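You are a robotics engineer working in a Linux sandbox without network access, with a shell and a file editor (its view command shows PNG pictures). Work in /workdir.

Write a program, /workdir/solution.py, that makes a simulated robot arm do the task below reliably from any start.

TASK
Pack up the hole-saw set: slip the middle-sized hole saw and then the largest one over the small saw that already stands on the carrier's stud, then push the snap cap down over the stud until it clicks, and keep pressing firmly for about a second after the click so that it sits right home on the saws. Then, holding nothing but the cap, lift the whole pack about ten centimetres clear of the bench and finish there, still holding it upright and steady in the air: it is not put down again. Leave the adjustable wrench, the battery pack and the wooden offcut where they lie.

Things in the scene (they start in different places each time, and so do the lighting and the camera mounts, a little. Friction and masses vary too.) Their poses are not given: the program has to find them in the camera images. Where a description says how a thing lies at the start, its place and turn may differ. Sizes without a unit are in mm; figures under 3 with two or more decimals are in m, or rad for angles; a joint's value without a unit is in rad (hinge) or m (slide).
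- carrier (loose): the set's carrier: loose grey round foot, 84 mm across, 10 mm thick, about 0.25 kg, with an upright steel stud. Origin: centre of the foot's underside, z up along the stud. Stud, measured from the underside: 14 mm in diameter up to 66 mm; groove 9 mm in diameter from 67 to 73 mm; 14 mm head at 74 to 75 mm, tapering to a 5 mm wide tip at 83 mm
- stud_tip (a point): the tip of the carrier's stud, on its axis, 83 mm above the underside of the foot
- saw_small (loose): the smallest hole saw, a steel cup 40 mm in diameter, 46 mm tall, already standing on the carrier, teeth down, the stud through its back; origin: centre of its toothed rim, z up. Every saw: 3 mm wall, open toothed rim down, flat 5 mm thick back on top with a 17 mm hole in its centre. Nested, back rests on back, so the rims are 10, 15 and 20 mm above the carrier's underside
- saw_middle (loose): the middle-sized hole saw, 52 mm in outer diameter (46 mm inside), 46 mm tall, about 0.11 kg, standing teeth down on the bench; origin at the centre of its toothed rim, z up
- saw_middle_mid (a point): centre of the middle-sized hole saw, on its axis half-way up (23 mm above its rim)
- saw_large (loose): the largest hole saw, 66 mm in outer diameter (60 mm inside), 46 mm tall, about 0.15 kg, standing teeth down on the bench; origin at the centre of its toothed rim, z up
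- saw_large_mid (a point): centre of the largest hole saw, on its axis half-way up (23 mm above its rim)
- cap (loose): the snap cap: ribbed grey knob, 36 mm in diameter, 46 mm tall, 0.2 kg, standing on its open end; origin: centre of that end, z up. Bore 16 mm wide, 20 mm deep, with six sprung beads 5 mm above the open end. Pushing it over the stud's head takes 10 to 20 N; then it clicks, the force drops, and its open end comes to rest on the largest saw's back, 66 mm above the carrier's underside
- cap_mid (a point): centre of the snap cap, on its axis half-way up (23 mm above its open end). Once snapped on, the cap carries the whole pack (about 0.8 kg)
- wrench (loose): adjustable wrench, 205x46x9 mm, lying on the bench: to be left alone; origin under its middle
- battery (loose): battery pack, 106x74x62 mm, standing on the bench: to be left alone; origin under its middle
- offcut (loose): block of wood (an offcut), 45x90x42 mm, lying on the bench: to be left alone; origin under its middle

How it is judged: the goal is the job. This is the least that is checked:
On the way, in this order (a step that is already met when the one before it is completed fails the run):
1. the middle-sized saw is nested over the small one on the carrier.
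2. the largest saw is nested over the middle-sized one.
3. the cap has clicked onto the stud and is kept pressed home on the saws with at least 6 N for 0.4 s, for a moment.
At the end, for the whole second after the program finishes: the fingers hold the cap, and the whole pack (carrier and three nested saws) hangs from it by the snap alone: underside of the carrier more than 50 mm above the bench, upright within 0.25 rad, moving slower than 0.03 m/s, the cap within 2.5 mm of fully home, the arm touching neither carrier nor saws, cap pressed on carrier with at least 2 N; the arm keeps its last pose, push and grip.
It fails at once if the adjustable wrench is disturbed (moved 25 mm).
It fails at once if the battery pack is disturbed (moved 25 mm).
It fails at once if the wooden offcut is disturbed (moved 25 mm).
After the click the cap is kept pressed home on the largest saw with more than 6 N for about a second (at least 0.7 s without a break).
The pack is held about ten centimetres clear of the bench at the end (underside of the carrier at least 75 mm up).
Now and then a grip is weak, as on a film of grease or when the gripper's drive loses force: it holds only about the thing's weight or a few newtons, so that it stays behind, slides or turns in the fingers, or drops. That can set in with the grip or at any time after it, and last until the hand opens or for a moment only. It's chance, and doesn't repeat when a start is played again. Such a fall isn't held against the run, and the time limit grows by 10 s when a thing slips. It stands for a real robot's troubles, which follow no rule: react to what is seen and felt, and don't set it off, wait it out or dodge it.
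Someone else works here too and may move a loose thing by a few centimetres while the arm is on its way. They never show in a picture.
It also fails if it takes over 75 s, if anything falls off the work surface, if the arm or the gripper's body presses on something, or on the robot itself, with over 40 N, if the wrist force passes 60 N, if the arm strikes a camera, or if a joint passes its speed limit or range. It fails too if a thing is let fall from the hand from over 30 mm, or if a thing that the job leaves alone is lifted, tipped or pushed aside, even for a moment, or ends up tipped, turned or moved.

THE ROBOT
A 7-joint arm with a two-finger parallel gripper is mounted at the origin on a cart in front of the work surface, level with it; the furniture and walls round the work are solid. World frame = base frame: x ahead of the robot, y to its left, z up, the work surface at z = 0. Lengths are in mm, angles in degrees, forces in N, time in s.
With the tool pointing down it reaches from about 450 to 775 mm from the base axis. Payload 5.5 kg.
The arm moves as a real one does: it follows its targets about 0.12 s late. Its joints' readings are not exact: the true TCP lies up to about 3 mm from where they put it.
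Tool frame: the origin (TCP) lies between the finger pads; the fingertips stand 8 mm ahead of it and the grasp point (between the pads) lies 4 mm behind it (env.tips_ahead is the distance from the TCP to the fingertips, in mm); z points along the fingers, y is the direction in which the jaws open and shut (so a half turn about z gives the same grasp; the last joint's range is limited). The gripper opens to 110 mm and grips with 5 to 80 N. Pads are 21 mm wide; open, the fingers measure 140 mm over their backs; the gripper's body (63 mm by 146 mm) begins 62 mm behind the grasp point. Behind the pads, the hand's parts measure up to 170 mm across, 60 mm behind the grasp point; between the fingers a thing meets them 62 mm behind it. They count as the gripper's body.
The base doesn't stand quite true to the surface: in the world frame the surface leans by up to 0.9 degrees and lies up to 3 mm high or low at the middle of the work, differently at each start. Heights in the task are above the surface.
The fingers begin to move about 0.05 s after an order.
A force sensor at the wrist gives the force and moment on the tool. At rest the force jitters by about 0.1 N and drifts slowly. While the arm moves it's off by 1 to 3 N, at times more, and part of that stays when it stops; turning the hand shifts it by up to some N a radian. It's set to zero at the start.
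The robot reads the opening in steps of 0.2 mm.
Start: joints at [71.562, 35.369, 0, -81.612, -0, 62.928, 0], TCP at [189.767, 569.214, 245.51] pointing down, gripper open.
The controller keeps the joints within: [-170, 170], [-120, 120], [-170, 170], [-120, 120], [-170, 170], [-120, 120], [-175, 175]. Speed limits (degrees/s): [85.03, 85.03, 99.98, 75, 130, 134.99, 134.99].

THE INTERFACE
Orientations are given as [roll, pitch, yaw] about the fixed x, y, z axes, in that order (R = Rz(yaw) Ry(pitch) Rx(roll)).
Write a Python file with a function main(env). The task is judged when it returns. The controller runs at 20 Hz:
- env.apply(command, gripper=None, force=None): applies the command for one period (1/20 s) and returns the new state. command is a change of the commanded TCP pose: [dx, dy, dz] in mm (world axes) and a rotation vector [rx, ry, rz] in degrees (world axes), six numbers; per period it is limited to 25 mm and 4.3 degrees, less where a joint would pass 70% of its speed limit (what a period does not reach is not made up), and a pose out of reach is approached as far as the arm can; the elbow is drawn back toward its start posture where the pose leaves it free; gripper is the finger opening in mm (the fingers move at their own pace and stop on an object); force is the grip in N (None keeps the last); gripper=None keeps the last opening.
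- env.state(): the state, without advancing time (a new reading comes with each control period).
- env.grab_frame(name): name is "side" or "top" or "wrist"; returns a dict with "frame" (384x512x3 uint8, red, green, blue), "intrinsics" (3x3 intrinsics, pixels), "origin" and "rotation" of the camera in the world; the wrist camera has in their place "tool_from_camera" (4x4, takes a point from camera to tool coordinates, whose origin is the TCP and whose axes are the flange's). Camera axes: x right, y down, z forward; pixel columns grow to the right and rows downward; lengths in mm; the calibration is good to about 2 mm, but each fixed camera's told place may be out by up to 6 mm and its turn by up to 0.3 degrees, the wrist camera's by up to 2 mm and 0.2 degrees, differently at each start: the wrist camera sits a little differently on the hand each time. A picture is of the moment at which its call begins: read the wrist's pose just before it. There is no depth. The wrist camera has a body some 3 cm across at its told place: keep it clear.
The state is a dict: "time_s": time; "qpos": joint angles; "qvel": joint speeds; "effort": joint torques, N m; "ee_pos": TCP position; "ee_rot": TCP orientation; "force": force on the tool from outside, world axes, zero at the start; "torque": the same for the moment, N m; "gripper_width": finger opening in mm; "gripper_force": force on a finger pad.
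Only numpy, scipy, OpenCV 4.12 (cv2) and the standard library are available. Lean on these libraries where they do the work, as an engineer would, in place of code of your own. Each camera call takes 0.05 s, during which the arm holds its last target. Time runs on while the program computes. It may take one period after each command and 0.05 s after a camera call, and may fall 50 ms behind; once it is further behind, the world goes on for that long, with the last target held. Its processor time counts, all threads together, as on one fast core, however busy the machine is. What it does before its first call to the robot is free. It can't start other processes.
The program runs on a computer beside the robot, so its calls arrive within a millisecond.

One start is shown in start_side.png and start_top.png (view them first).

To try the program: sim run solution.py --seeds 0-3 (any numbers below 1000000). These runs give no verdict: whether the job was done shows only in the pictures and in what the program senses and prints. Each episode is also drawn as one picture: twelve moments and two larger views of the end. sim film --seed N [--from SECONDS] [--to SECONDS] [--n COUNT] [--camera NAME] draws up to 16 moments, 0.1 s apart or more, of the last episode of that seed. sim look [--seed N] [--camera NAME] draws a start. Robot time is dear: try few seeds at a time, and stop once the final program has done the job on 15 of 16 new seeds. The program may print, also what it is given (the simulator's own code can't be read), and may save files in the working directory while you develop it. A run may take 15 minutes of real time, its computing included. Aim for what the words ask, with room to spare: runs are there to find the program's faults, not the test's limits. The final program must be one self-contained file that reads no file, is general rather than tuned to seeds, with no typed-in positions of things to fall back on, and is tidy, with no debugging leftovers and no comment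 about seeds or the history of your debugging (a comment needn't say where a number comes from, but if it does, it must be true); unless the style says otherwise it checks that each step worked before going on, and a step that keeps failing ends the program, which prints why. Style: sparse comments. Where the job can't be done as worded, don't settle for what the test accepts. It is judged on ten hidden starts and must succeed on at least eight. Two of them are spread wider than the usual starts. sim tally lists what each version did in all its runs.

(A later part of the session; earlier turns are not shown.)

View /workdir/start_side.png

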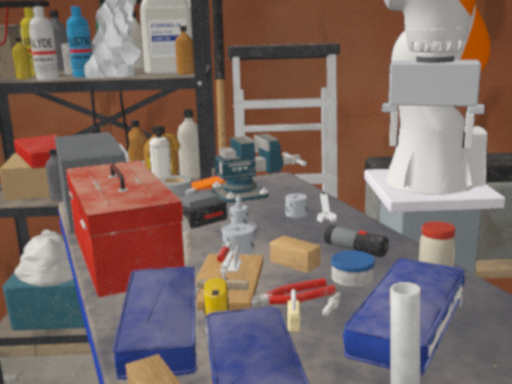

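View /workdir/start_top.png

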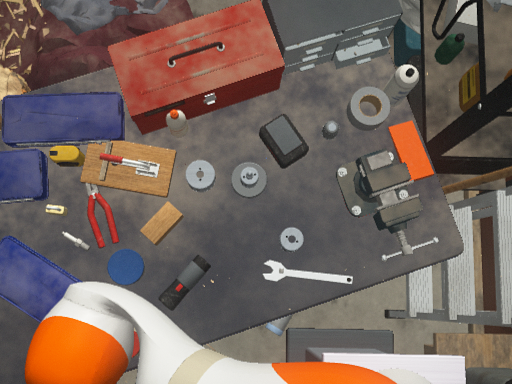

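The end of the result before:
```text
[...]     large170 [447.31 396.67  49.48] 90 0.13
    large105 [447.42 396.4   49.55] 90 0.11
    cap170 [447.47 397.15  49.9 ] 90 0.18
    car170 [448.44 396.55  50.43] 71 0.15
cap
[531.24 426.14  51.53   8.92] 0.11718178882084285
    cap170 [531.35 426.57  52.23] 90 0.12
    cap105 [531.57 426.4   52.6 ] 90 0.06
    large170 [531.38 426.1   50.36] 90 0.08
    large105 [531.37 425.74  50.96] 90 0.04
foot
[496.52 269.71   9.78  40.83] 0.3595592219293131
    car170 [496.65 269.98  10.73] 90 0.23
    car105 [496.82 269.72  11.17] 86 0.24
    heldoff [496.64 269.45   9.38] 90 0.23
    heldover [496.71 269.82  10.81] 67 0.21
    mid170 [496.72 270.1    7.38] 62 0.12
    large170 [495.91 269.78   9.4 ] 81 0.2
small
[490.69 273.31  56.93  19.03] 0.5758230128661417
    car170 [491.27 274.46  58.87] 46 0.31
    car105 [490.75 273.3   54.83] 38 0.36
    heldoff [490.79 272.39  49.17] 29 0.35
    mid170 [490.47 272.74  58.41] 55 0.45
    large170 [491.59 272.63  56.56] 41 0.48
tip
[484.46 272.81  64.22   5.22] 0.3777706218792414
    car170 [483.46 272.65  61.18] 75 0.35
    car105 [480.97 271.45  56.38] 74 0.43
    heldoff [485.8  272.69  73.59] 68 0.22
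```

```bash
cd /workdir; cat >> t1.py <<'E'
print('----')
print('small');multi(['car170','car105','heldoff','mid170','large170'],[496.5,269.7,58],20,1,2)
print('tip');multi(['car170','car105','heldoff'],[496.5,269.7,85],2.5,1,1.5)
for n in ('grip','held','heldoff','heldover'):
    v=V[n];p=v.tcp+[0,-1,19];
    for w in (5,3,1.2):
        e=edges(v,p,25.9,1,w);o=least_squares(lambda q:res(v,e,q,25.9),p,loss='cauchy',f_scale=.3);p=o.x
    print(n,(p-v.tcp)@v.Rt,p,len(e))
E
python3 t1.py | sed -n '/----/,$p'; python3 -c "
import cv2,pickle,numpy as np
o=[(n,f['frame'][...,::-1]) for n,c,s,f in pickle.load(open('d/p1.pkl','rb')) if c!='wrist']
print([n for n,i in o])
im=[i for n,i in o]
cv2.imwrite('m.png',np.vstack([np.hstack(im[:4]),np.hstack(im[4:8])]))"
```

View /workdir/m.png

```text
----
small
[496.5  268.34  56.82  19.61] 0.35839320373394834
    car170 [496.81 268.68  57.72] 90 0.19
    car105 [497.39 268.7   59.68] 90 0.12
    heldoff [496.5  267.79  53.27] 90 0.07
    mid170 [497.3  268.78  55.23] 74 0.09
    large170 [496.02 269.37  58.5 ] 86 0.15
tip
[496.81 267.74  85.95   2.46] 0.19208997534848682
    car170 [497.61 268.61  89.07] 90 0.07
    car105 [495.99 267.18  83.96] 90 0.1
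    heldoff [497.43 267.96  91.5 ] 90 0.03
grip [  2.39  -1.98 -19.57] [435.94 177.06  47.58] 70
held [  2.37  -1.97 -19.58] [435.91 177.09 149.54] 71
heldoff [  2.37  -1.99 -19.54] [445.92 247.05 149.5 ] 70
heldover [  2.43  -2.   -19.44] [488.86 272.02 149.39] 69
['start', 'start', 'cap170', 'large170', 'car170', 'mid170', 'held', 'heldover']
```

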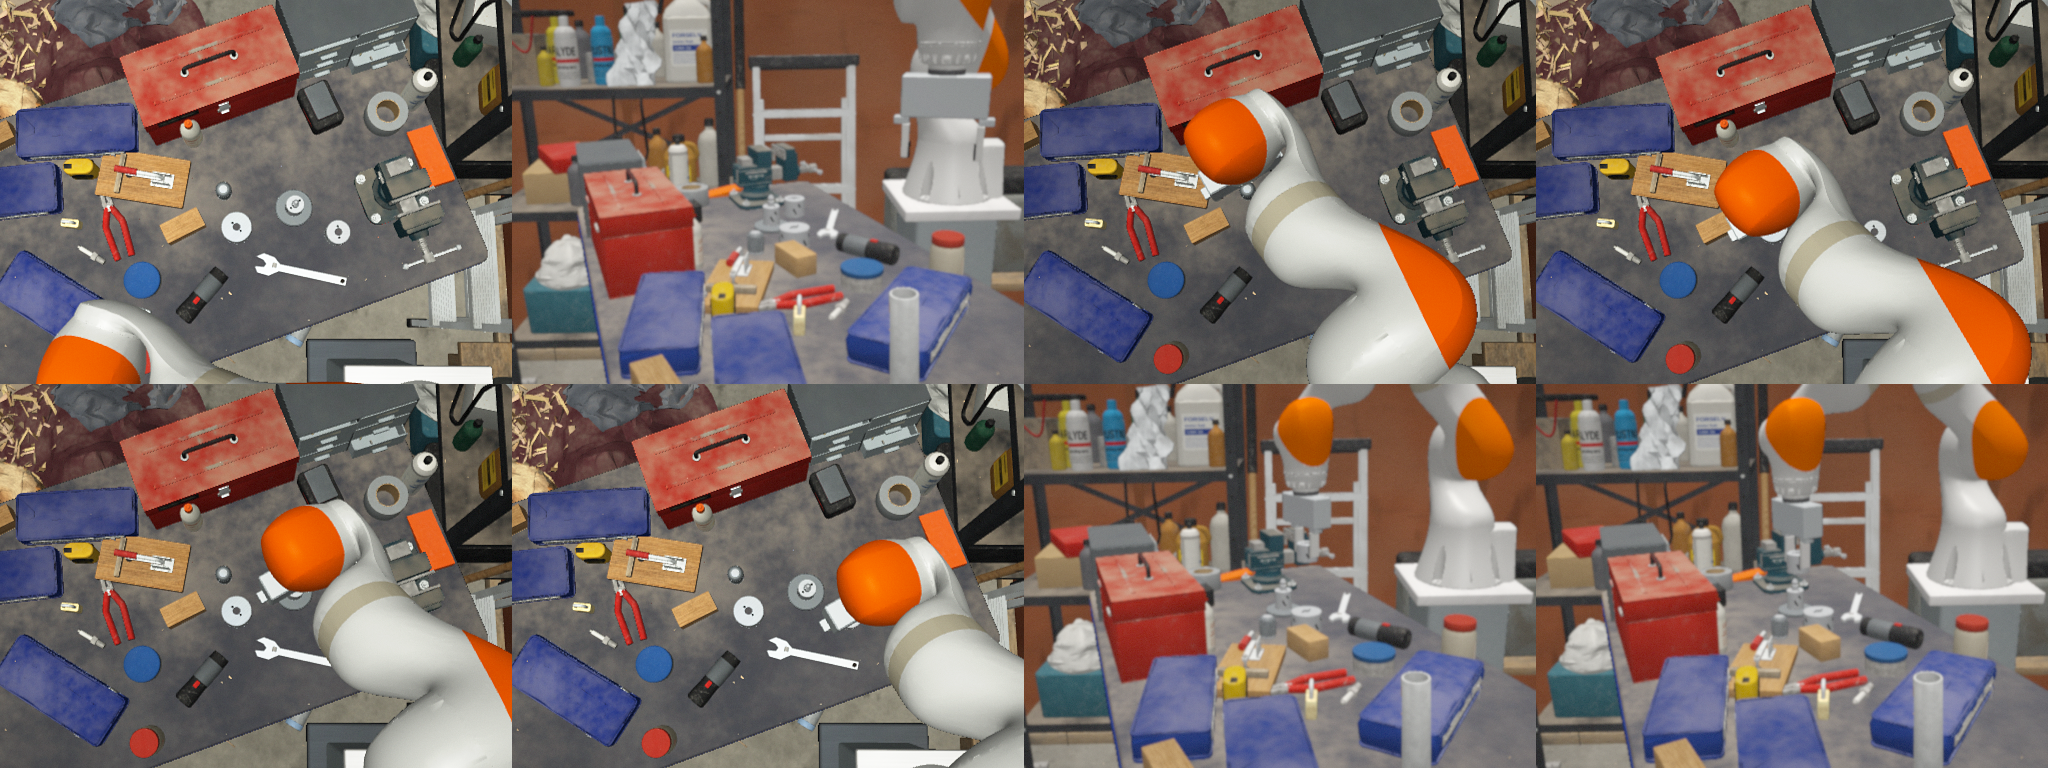

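```bash
cd /workdir; cat > t2.py <<'E'
import pickle,glob,cv2,numpy as np,time
from scipy.spatial.transform import Rotation as Ro
from scipy.ndimage import maximum_filter
np.set_printoptions(precision=2,suppress=True,linewidth=150)
f=pickle.load(open(glob.glob('d/p0*')[0],'rb'))['top']
class View:
    def __init__(s,im):
        s.K=f['intrinsics'];s.R=Ro.from_euler('xyz',f['rotation'],degrees=True).as_matrix();s.c=f['origin']
        s.g=cv2.GaussianBlur(np.log(im.astype('f4').mean(2)+10),(0,0),.6)
    def px(s,P):
        q=(P-s.c)@s.R@s.K.T;return (q[...,:2]/q[...,2:]).astype('f4')
    def sample(s,P): return cv2.remap(s.g,s.px(P),None,cv2.INTER_LINEAR,borderMode=cv2.BORDER_REPLICATE)
def scan(v,rings,c,half,step):
    t=np.arange(-half,half+step,step);X,Y=np.meshgrid(c[0]+t,c[1]+t);S=0
    for r,h,w,quiet in rings:
        im=v.sample(np.dstack([X,Y,X*0+h]));gx,gy=cv2.Sobel(im,-1,1,0)/(8*step),cv2.Sobel(im,-1,0,1)/(8*step)
        m=np.hypot(gx,gy);n=np.hypot(m,.03)
        k=int(r/step)+3;kx,ky=np.meshgrid(*[np.arange(-k,k+1)*step]*2);d=np.hypot(kx,ky)+1e-9
        b=np.exp(-.5*((d-r)/(.6*step))**2);b/=b.sum()
        if quiet: S=S-w*cv2.filter2D(m/n,-1,b)
        else: S=S-w*(cv2.filter2D(gx/n,-1,b*kx/d)+cv2.filter2D(gy/n,-1,b*ky/d))
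    ok=(S==maximum_filter(S,int(20/step)))&(abs(np.hypot(X,Y)-612)<215)
    o=np.argsort(-S[ok])[:3];return np.c_[X[ok],Y[ok],S[ok]][o]
M={'large':[(33,46,.65,0),(8.5,46,-.35,0),(22,46,.3,1)],'mid':[(26,46,.65,0),(8.5,46,-.35,0),(19,46,.3,1)],
 'car':[(41,10,.6,0),(20,56,.4,0),(52,0,.2,1)],'cap':[(9.5,46,.5,0),(13,42,.3,0),(19.5,25,-.3,0),(31,0,.5,1),(38,0,.3,1)]}
ims=[];G={k:[] for k in M}
for i in range(48):
    im=cv2.imread(f'looks/{i}.png');v=View(im);t0=time.process_time();line=''
    for (k,m),col in zip(M.items(),[(0,0,255),(0,255,0),(255,0,0),(0,255,255)]):
        c=scan(v,m,(520,330),360,1.5);line+=f' {k} {c[0,2]:.2f} {c[1,2]:.2f}';G[k].append(c[:2,2])
        cv2.circle(im,tuple(v.px(np.r_[c[0,:2],46]).astype(int).tolist()),20,col,2)
        cv2.circle(im,tuple(v.px(np.r_[c[1,:2],46]).astype(int).tolist()),4,col,1)
    print(i,line,round(time.process_time()-t0,2));ims.append(im[60:320,150:400])
cv2.imwrite('m.png',np.vstack([np.hstack(ims[i:i+8]) for i in range(0,48,8)]))
E
python3 t2.py
```

View /workdir/m.png

```text
0  large 0.94 0.28 mid 0.92 0.40 car 0.86 0.26 cap 0.81 0.52 0.45
1  large 0.90 0.34 mid 0.85 0.41 car 0.82 0.24 cap 0.57 0.53 0.44
2  large 0.91 0.36 mid 0.86 0.59 car 0.84 0.29 cap 0.73 0.51 0.44
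3  large 0.92 0.38 mid 0.84 0.43 car 0.66 0.26 cap 0.57 0.51 0.43
4  large 0.93 0.44 mid 0.90 0.62 car 0.62 0.30 cap 0.54 0.52 0.43
5  large 0.92 0.38 mid 0.89 0.64 car 0.50 0.26 cap 0.51 0.45 0.44
6  large 0.93 0.37 mid 0.87 0.51 car 0.65 0.26 cap 0.60 0.52 0.46
7  large 0.90 0.39 mid 0.89 0.64 car 0.58 0.31 cap 0.49 0.42 0.45
8  large 0.92 0.31 mid 0.90 0.62 car 0.67 0.36 cap 0.55 0.51 0.43
9  large 0.93 0.29 mid 0.90 0.42 car 0.53 0.24 cap 0.52 0.48 0.45
10  large 0.90 0.36 mid 0.86 0.57 car 0.75 0.37 cap 0.66 0.51 0.44
11  large 0.91 0.35 mid 0.92 0.48 car 0.84 0.25 cap 0.69 0.53 0.48
12  large 0.93 0.29 mid 0.89 0.58 car 0.74 0.26 cap 0.72 0.51 0.44
13  large 0.90 0.31 mid 0.90 0.38 car 0.79 0.25 cap 0.61 0.54 0.44
14  large 0.92 0.28 mid 0.92 0.51 car 0.73 0.27 cap 0.70 0.52 0.44
15  large 0.89 0.30 mid 0.92 0.49 car 0.62 0.26 cap 0.54 0.46 0.44
16  large 0.91 0.38 mid 0.91 0.48 car 0.71 0.25 cap 0.62 0.52 0.45
17  large 0.92 0.41 mid 0.88 0.42 car 0.73 0.26 cap 0.68 0.52 0.46
18  large 0.90 0.30 mid 0.89 0.42 car 0.80 0.22 cap 0.59 0.51 0.45
19  large 0.90 0.36 mid 0.88 0.58 car 0.72 0.35 cap 0.62 0.51 0.44
20  large 0.91 0.29 mid 0.88 0.54 car 0.88 0.34 cap 0.71 0.48 0.43
21  large 0.85 0.41 mid 0.88 0.62 car 0.62 0.28 cap 0.53 0.51 0.43
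22  large 0.89 0.41 mid 0.89 0.42 car 0.73 0.28 cap 0.64 0.52 0.45
23  large 0.92 0.32 mid 0.86 0.57 car 0.74 0.34 cap 0.55 0.53 0.43
24  large 0.94 0.30 mid 0.91 0.40 car 0.56 0.26 cap 0.51 0.45 0.45
25  large 0.86 0.40 mid 0.90 0.60 car 0.78 0.32 cap 0.61 0.53 0.42
26  large 0.85 0.40 mid 0.86 0.64 car 0.59 0.25 cap 0.51 0.46 0.41
27  large 0.93 0.36 mid 0.89 0.60 car 0.75 0.36 cap 0.62 0.48 0.43
28  large 0.94 0.35 mid 0.88 0.62 car 0.76 0.37 cap 0.63 0.50 0.43
29  large 0.92 0.41 mid 0.90 0.42 car 0.77 0.29 cap 0.68 0.51 0.42
30  large 0.89 0.32 mid 0.90 0.52 car 0.83 0.26 cap 0.82 0.48 0.43
31  large 0.90 0.45 mid 0.90 0.63 car 0.60 0.33 cap 0.61 0.50 0.44
32  large 0.86 0.46 mid 0.87 0.65 car 0.58 0.30 cap 0.50 0.43 0.44
33  large 0.90 0.28 mid 0.86 0.44 car 0.74 0.34 cap 0.69 0.50 0.43
34  large 0.93 0.34 mid 0.92 0.41 car 0.65 0.30 cap 0.68 0.50 0.45
35  large 0.91 0.31 mid 0.89 0.49 car 0.73 0.26 cap 0.71 0.53 0.43
36  large 0.91 0.34 mid 0.91 0.46 car 0.69 0.25 cap 0.57 0.53 0.44
37  large 0.92 0.30 mid 0.90 0.49 car 0.64 0.26 cap 0.58 0.51 0.44
38  large 0.91 0.33 mid 0.90 0.45 car 0.68 0.25 cap 0.62 0.52 0.45
39  large 0.93 0.31 mid 0.89 0.47 car 0.75 0.27 cap 0.55 0.51 0.45
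40  large 0.92 0.30 mid 0.86 0.41 car 0.50 0.27 cap 0.54 0.50 0.44
41  large 0.89 0.32 mid 0.90 0.50 car 0.80 0.28 cap 0.85 0.52 0.45
42  large 0.92 0.32 mid 0.90 0.51 car 0.50 0.25 cap 0.53 0.47 0.44
43  large 0.90 0.34 mid 0.87 0.52 car 0.53 0.26 cap 0.51 0.47 0.43
44  large 0.88 0.28 mid 0.90 0.49 car 0.78 0.26 cap 0.55 0.52 0.44
45  large 0.87 0.35 mid 0.85 0.56 car 0.87 0.30 cap 0.69 0.53 0.44
46  large 0.91 0.29 mid 0.84 0.47 car 0.60 0.25 cap 0.53 0.51 0.45
47  large 0.88 0.32 mid 0.91 0.40 car 0.65 0.25 cap 0.52 0.51 0.44
```

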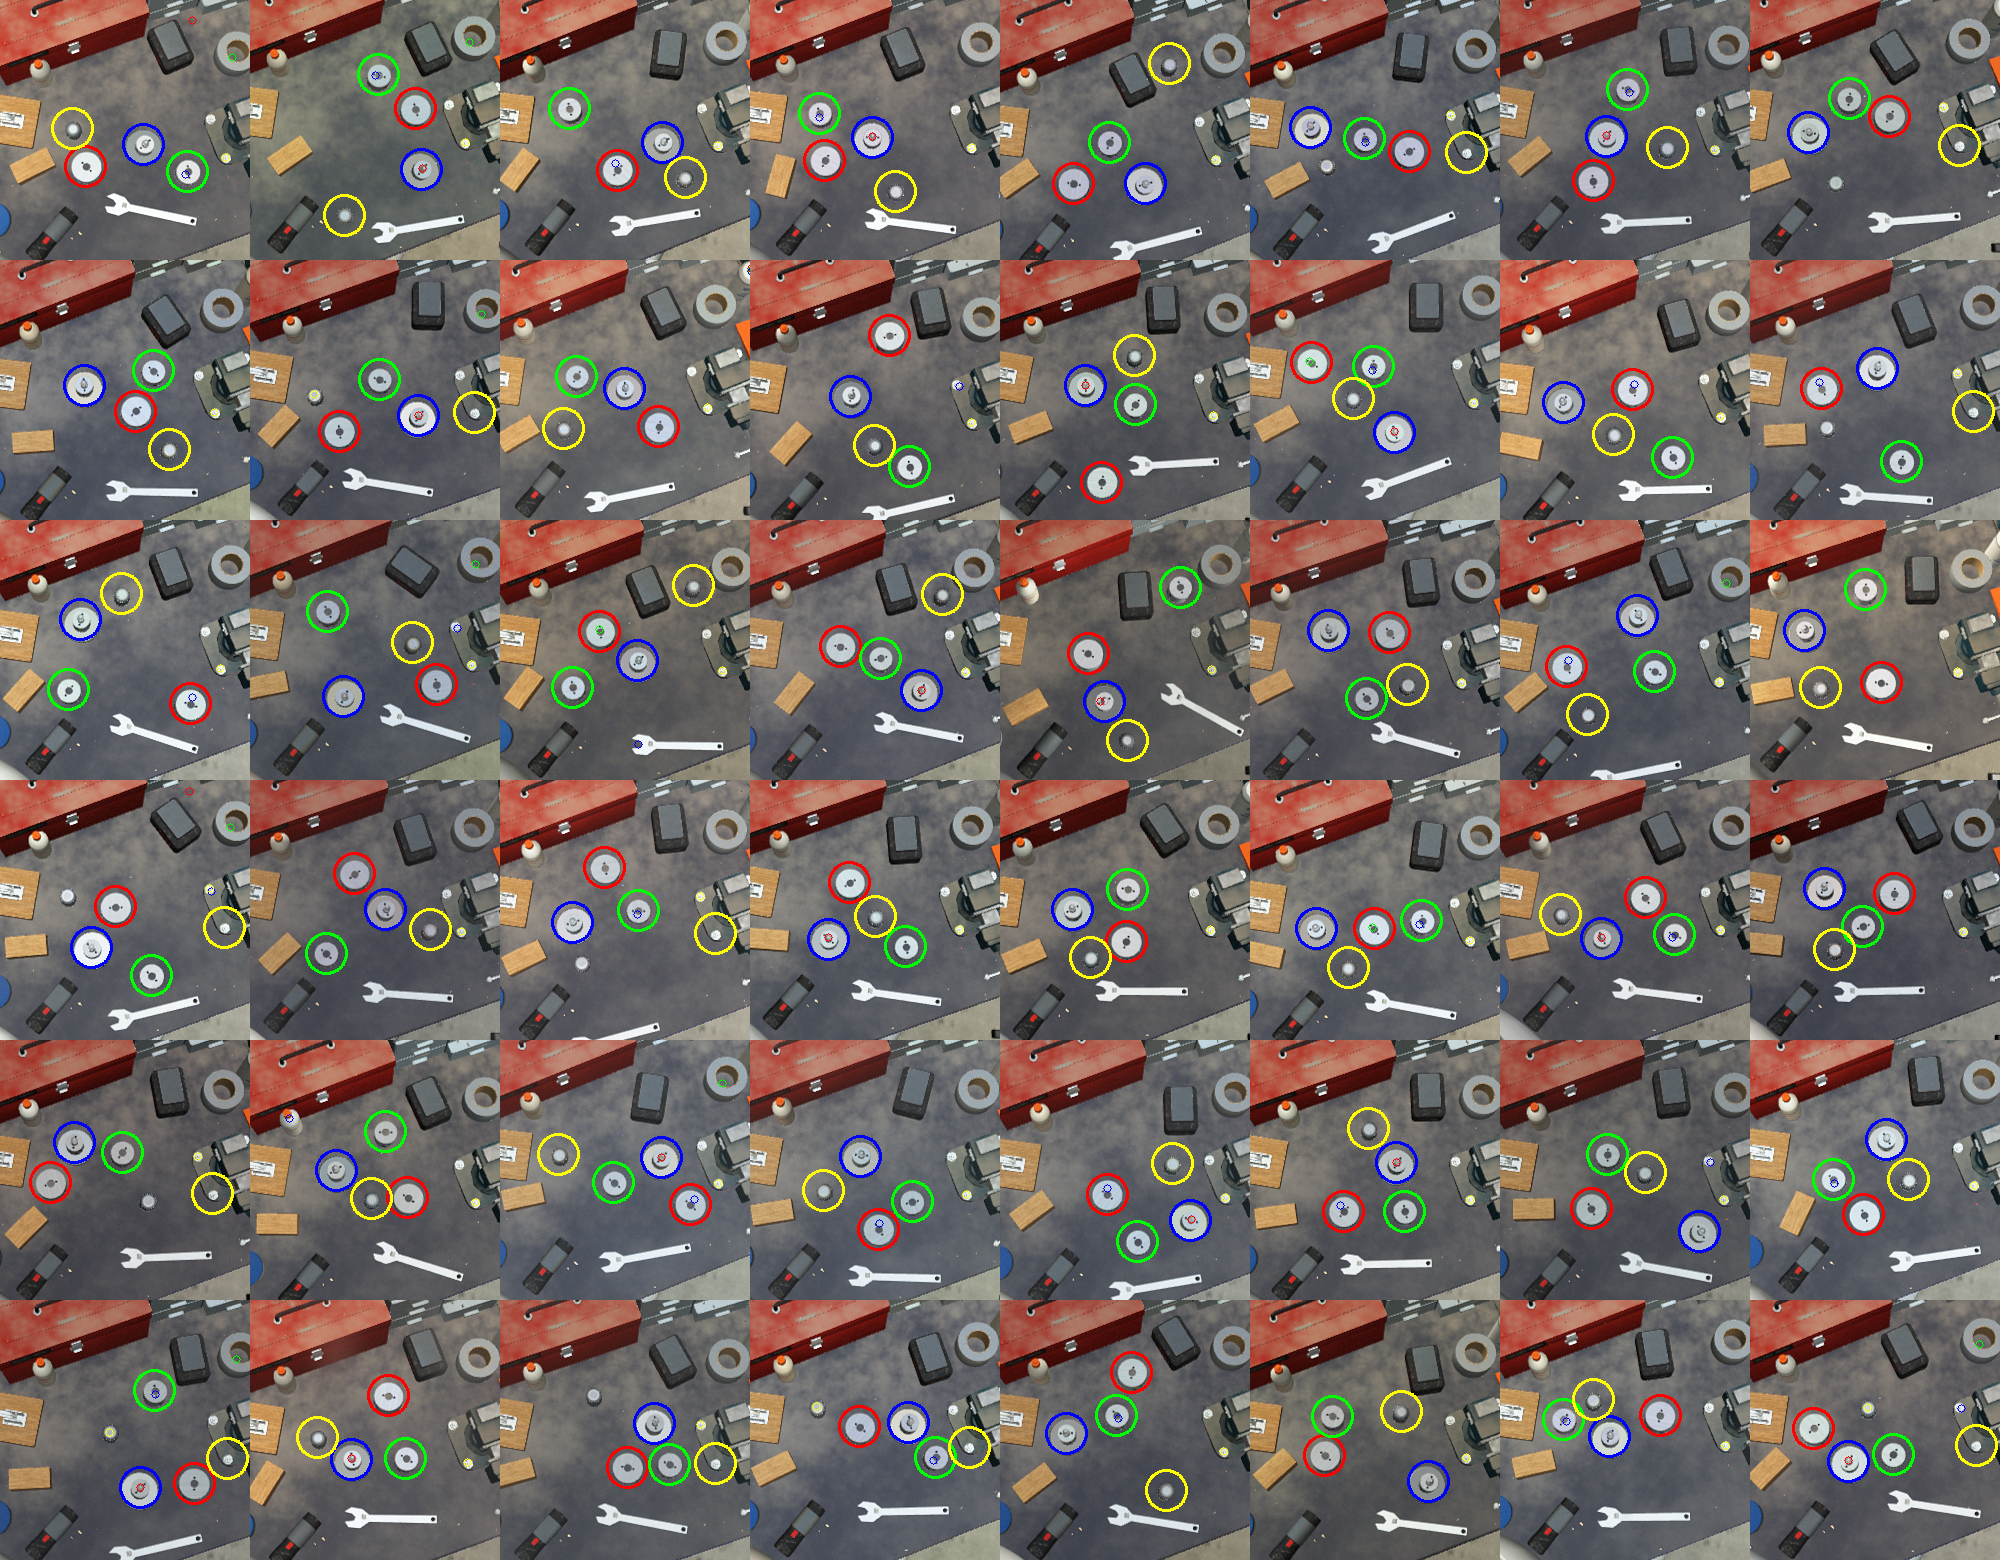

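```bash
cd /workdir; sed '/^ims=\[\]/,$d' t2.py > lib2.py; cat > t3.py <<'E'
from lib2 import *
import sys
ims=[]
for name,m in {'a':[(10,46,.3,0),(14,42,.6,0),(31,0,.5,1),(38,0,.5,1),(45,0,.3,1)],'b':[(9.5,46,.3,0),(12,44,.3,0),(14.5,40,.5,0),(30,0,.5,1),(37,0,.5,1)]}.items():
  out=[]
  for i in range(48):
    im=cv2.imread(f'looks/{i}.png');v=View(im);c=scan(v,m,(520,330),360,1.5);out.append(c[:2,2])
    if name=='b':
      for k in (0,1):
        u,w=v.px(np.r_[c[k,:2],46]).astype(int);ims.append(cv2.resize(np.pad(im,((20,20),(20,20),(0,0)))[w:w+40,u:u+40],(120,120),interpolation=cv2.INTER_CUBIC))
  out=np.array(out);print(name,out[:,0].min(),out[:,1].max(),np.sort(out[:,0]-out[:,1])[:6])
cv2.imwrite('m.png',np.vstack([np.hstack(ims[i:i+16]) for i in range(0,96,16)]))
E
python3 t3.py
```

View /workdir/m.png

```text
a 0.4322611093521118 0.3091219663619995 [0.17 0.2  0.22 0.23 0.24 0.24]
b 0.6537244319915771 0.5669167041778564 [0.15 0.15 0.17 0.2  0.2  0.21]
```

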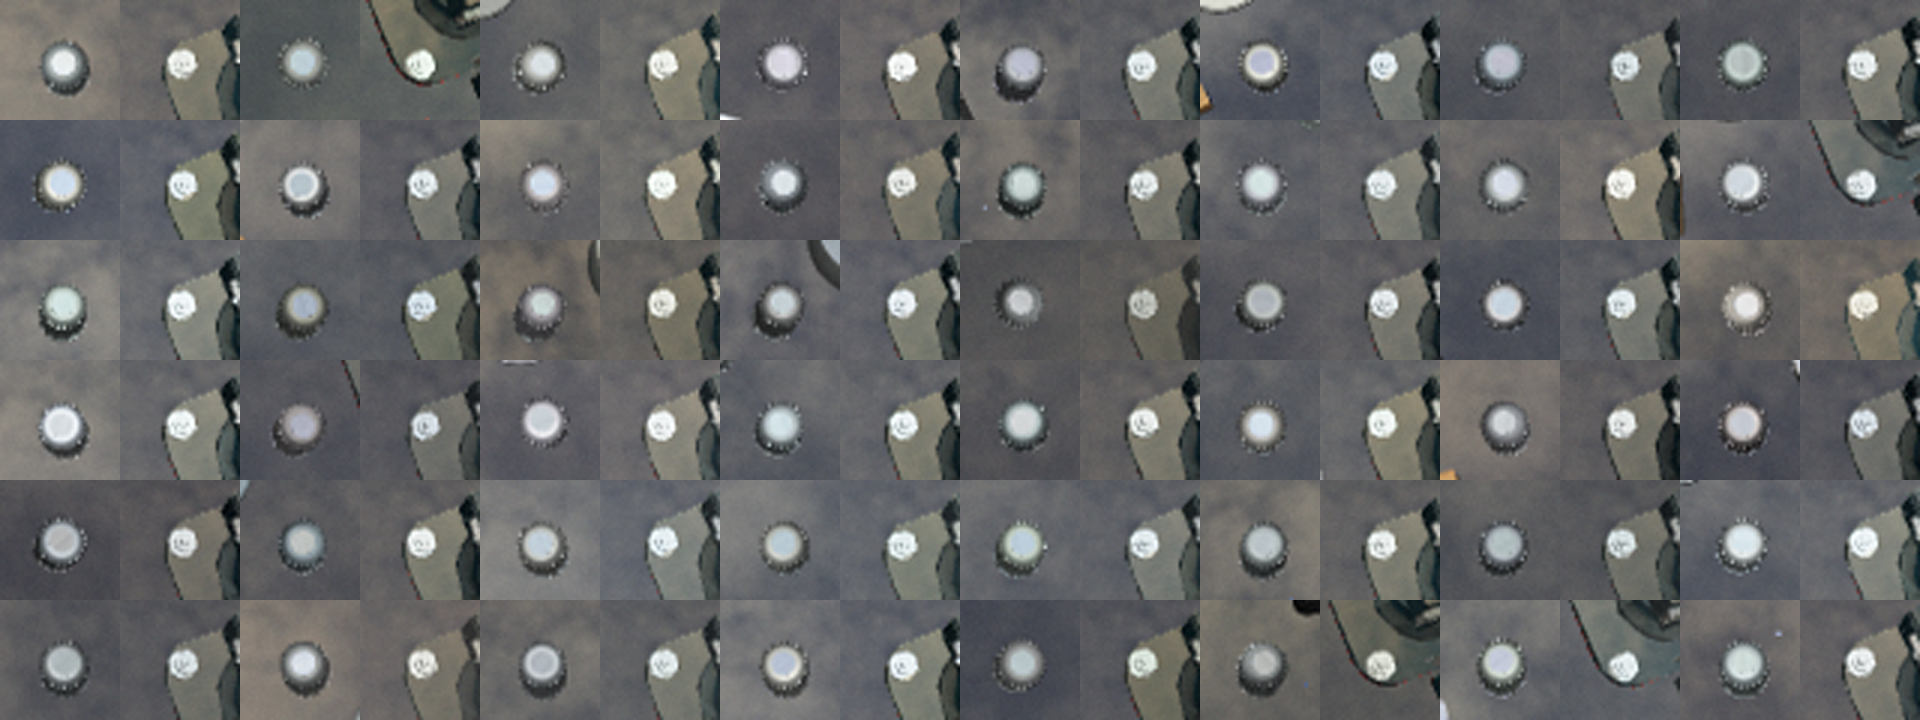

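```bash
cd /workdir; python3 - <<'E'
lib=open('lib2.py').read().replace("f=pickle.load(open(glob.glob('d/p0*')[0],'rb'))['top']","").replace("def __init__(s,im):","def __init__(s,f):\n        im=f['frame']").replace(",glob","")
open('p2.py','w').write(lib+'''
M['cap']=[(10,46,.3,0),(14,42,.6,0),(31,0,.5,1),(38,0,.5,1),(45,0,.3,1)]
def down(y,t=0): return Ro.from_euler('xyz',[180,t,y],degrees=True)
def main(env):
    s=env.state(); C={'p':s['ee_pos'].copy(),'R':Ro.from_euler('xyz',s['ee_rot'],degrees=True)}
    out=[]
    def go(p,R,v=350,g=None):
        p=np.array(p,float);d=p-C['p'];r=(R*C['R'].inv()).as_rotvec(degrees=True)
        n=int(max(np.linalg.norm(d)/v,np.linalg.norm(r)/70,.2)*1.57*20)+1
        for w in np.diff(.5-.5*np.cos(np.linspace(0,np.pi,n+1))): env.apply(np.r_[d*w,r*w],g)
        C['p']=p;C['R']=R
        for i in range(7): s=env.apply(np.zeros(6))
        print(round(s['time_s'],2),p,s['ee_pos']-p,s['qpos'])
    def snap(n,c='wrist'):
        s=env.state(); out.append((n,c,s,env.grab_frame(c)))
    snap('start','top'); v=View(out[0][3]); P={k:scan(v,m,(520,330),360,1.5)[0,:2] for k,m in M.items()}; print(P)
    c=np.mean(list(P.values()),0);az=np.degrees(np.arctan2(c[1],c[0]));u=c/np.linalg.norm(c);t=np.array([-u[1],u[0]])
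    R=down(az-180,12)
    for k in (1,-1): go([*(u*550+k*30*t),450],R); snap('st%d'%k)
    R=down(az-180)
    go([*(P['car']-45*u),130],R); snap('caroff'); go([*P['car'],130],R); snap('car')
    go([*(P['cap']-45*u),130],R); snap('capoff'); go([*P['cap'],110],R); snap('cap110'); go([*P['cap'],70],R,g=70); snap('cap70');go([*P['cap'],22],R,100); snap('cap22')
    pickle.dump((out,P),open('/workdir/d/p2_%d.pkl'%P['car'][0],'wb'))
''')
E
sim run p2.py --seeds 3; sim run p2.py --seeds 20 | head -5;  sim run p2.py --seeds 26 | head -5; sim run p2.py --seeds 32 | head -5; python3 -c "
import cv2,pickle,numpy as np,glob
rows=[]
for f in sorted(glob.glob('d/p2_*')):
    o={n:f['frame'][...,::-1] for n,c,s,f in pickle.load(open(f,'rb'))[0]}
    rows.append(np.hstack([o['st1']]+[o[k][:,110:400] for k in ('caroff','car','capoff','cap70','cap22')]))
cv2.imwrite('m.png',np.vstack(rows))"
```

View /workdir/m.png

```text
seed 3: ran (11.07 s, 0.38 s of it while the program computed)
  peaks (forces smoothed over 0.04 s; joint_speed as a share of its limit): {'wrist_N': 3.29, 'joint_speed': 0.7}; upsets: ['saw_middle was moved 25 mm at 4.2 s']
  printed:
    {'large': array([443.5, 409.5]), 'mid': array([550. , 421.5]), 'car': array([491.5, 306. ]), 'cap': array([373. , 256.5])}
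    2.48 [422. 354. 450.] [ 0.01  0.   -0.01] [ 48.47  13.47 -10.09 -83.76   2.03  70.97   1.56]
    3.23 [458. 306. 450.] [-0.01  0.01  0.  ] [ 41.17  13.46  -9.68 -83.76   3.44  71.02  -5.66]
    5.08 [455.5 279.  130. ] [ 0.   -0.    0.01] [ 34.74  37.63  -4.39 -98.39   3.85  44.13  -8.38]
    5.83 [491.5 306.  130. ] [-0.02 -0.02 -0.01] [ 34.24  42.02  -3.38 -89.86   3.03  48.21  -7.17]
    7.03 [337.  229.5 130. ] [5.72 2.85 0.02] [  36.56   26.63   -2.87 -119.      2.27   34.43   -4.75]
    7.78 [373.  256.5 110. ] [5.67 2.82 0.02] [  36.42   32.98   -2.49 -111.86    2.34   35.21   -4.46]
    8.53 [373.  256.5  70. ] [5.69 2.83 0.03] [  36.1    37.93   -2.1  -111.94    2.56   30.18   -4.64]
    9.72 [373.  256.5  22. ] [5.69 2.84 0.02] [  35.5    44.17   -1.35 -111.26    2.26   24.59   -4.39]
seed 3 drawn, picture: /workdir/pics/film_3_3.png
1 run
seed 20: ran (11.33 s, 0.38 s of it while the program computed)
  peaks (forces smoothed over 0.04 s; joint_speed as a share of its limit): {'wrist_N': 4.87, 'joint_speed': 0.69}
  printed:
    {'large': array([508., 360.]), 'mid': array([658., 147.]), 'car': array([400. , 325.5]), 'cap': array([314.5, 277.5])}
    2.73 [458.39 305.41 450.  ] [-0.    0.01 -0.  ] [ 43.41  13.53 -11.66 -83.76   2.47  70.98   1.23]
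seed 26: ran (11.0 s, 0.35 s of it while the program computed)
  peaks (forces smoothed over 0.04 s; joint_speed as a share of its limit): {'wrist_N': 3.3, 'joint_speed': 0.69}
  printed:
    {'large': array([611.5, 340.5]), 'mid': array([514. , 268.5]), 'car': array([487. , 412.5]), 'cap': array([398.5, 394.5])}
    2.55 [432.43 341.18 450.  ] [-0.01  0.01 -0.01] [ 47.06  13.49 -10.47 -83.77   2.14  70.97   1.48]
seed 32: ran (11.6 s, 0.35 s of it while the program computed)
  peaks (forces smoothed over 0.04 s; joint_speed as a share of its limit): {'wrist_N': 3.28, 'joint_speed': 0.7}
  printed:
    {'large': array([494.5, 463.5]), 'mid': array([563.5, 304.5]), 'car': array([587.5, 411. ]), 'cap': array([454. , 247.5])}
    2.55 [438.07 333.91 450.  ] [ 0.    0.   -0.02] [ 46.34  13.5  -10.78 -83.76   2.22  70.98   1.42]
```

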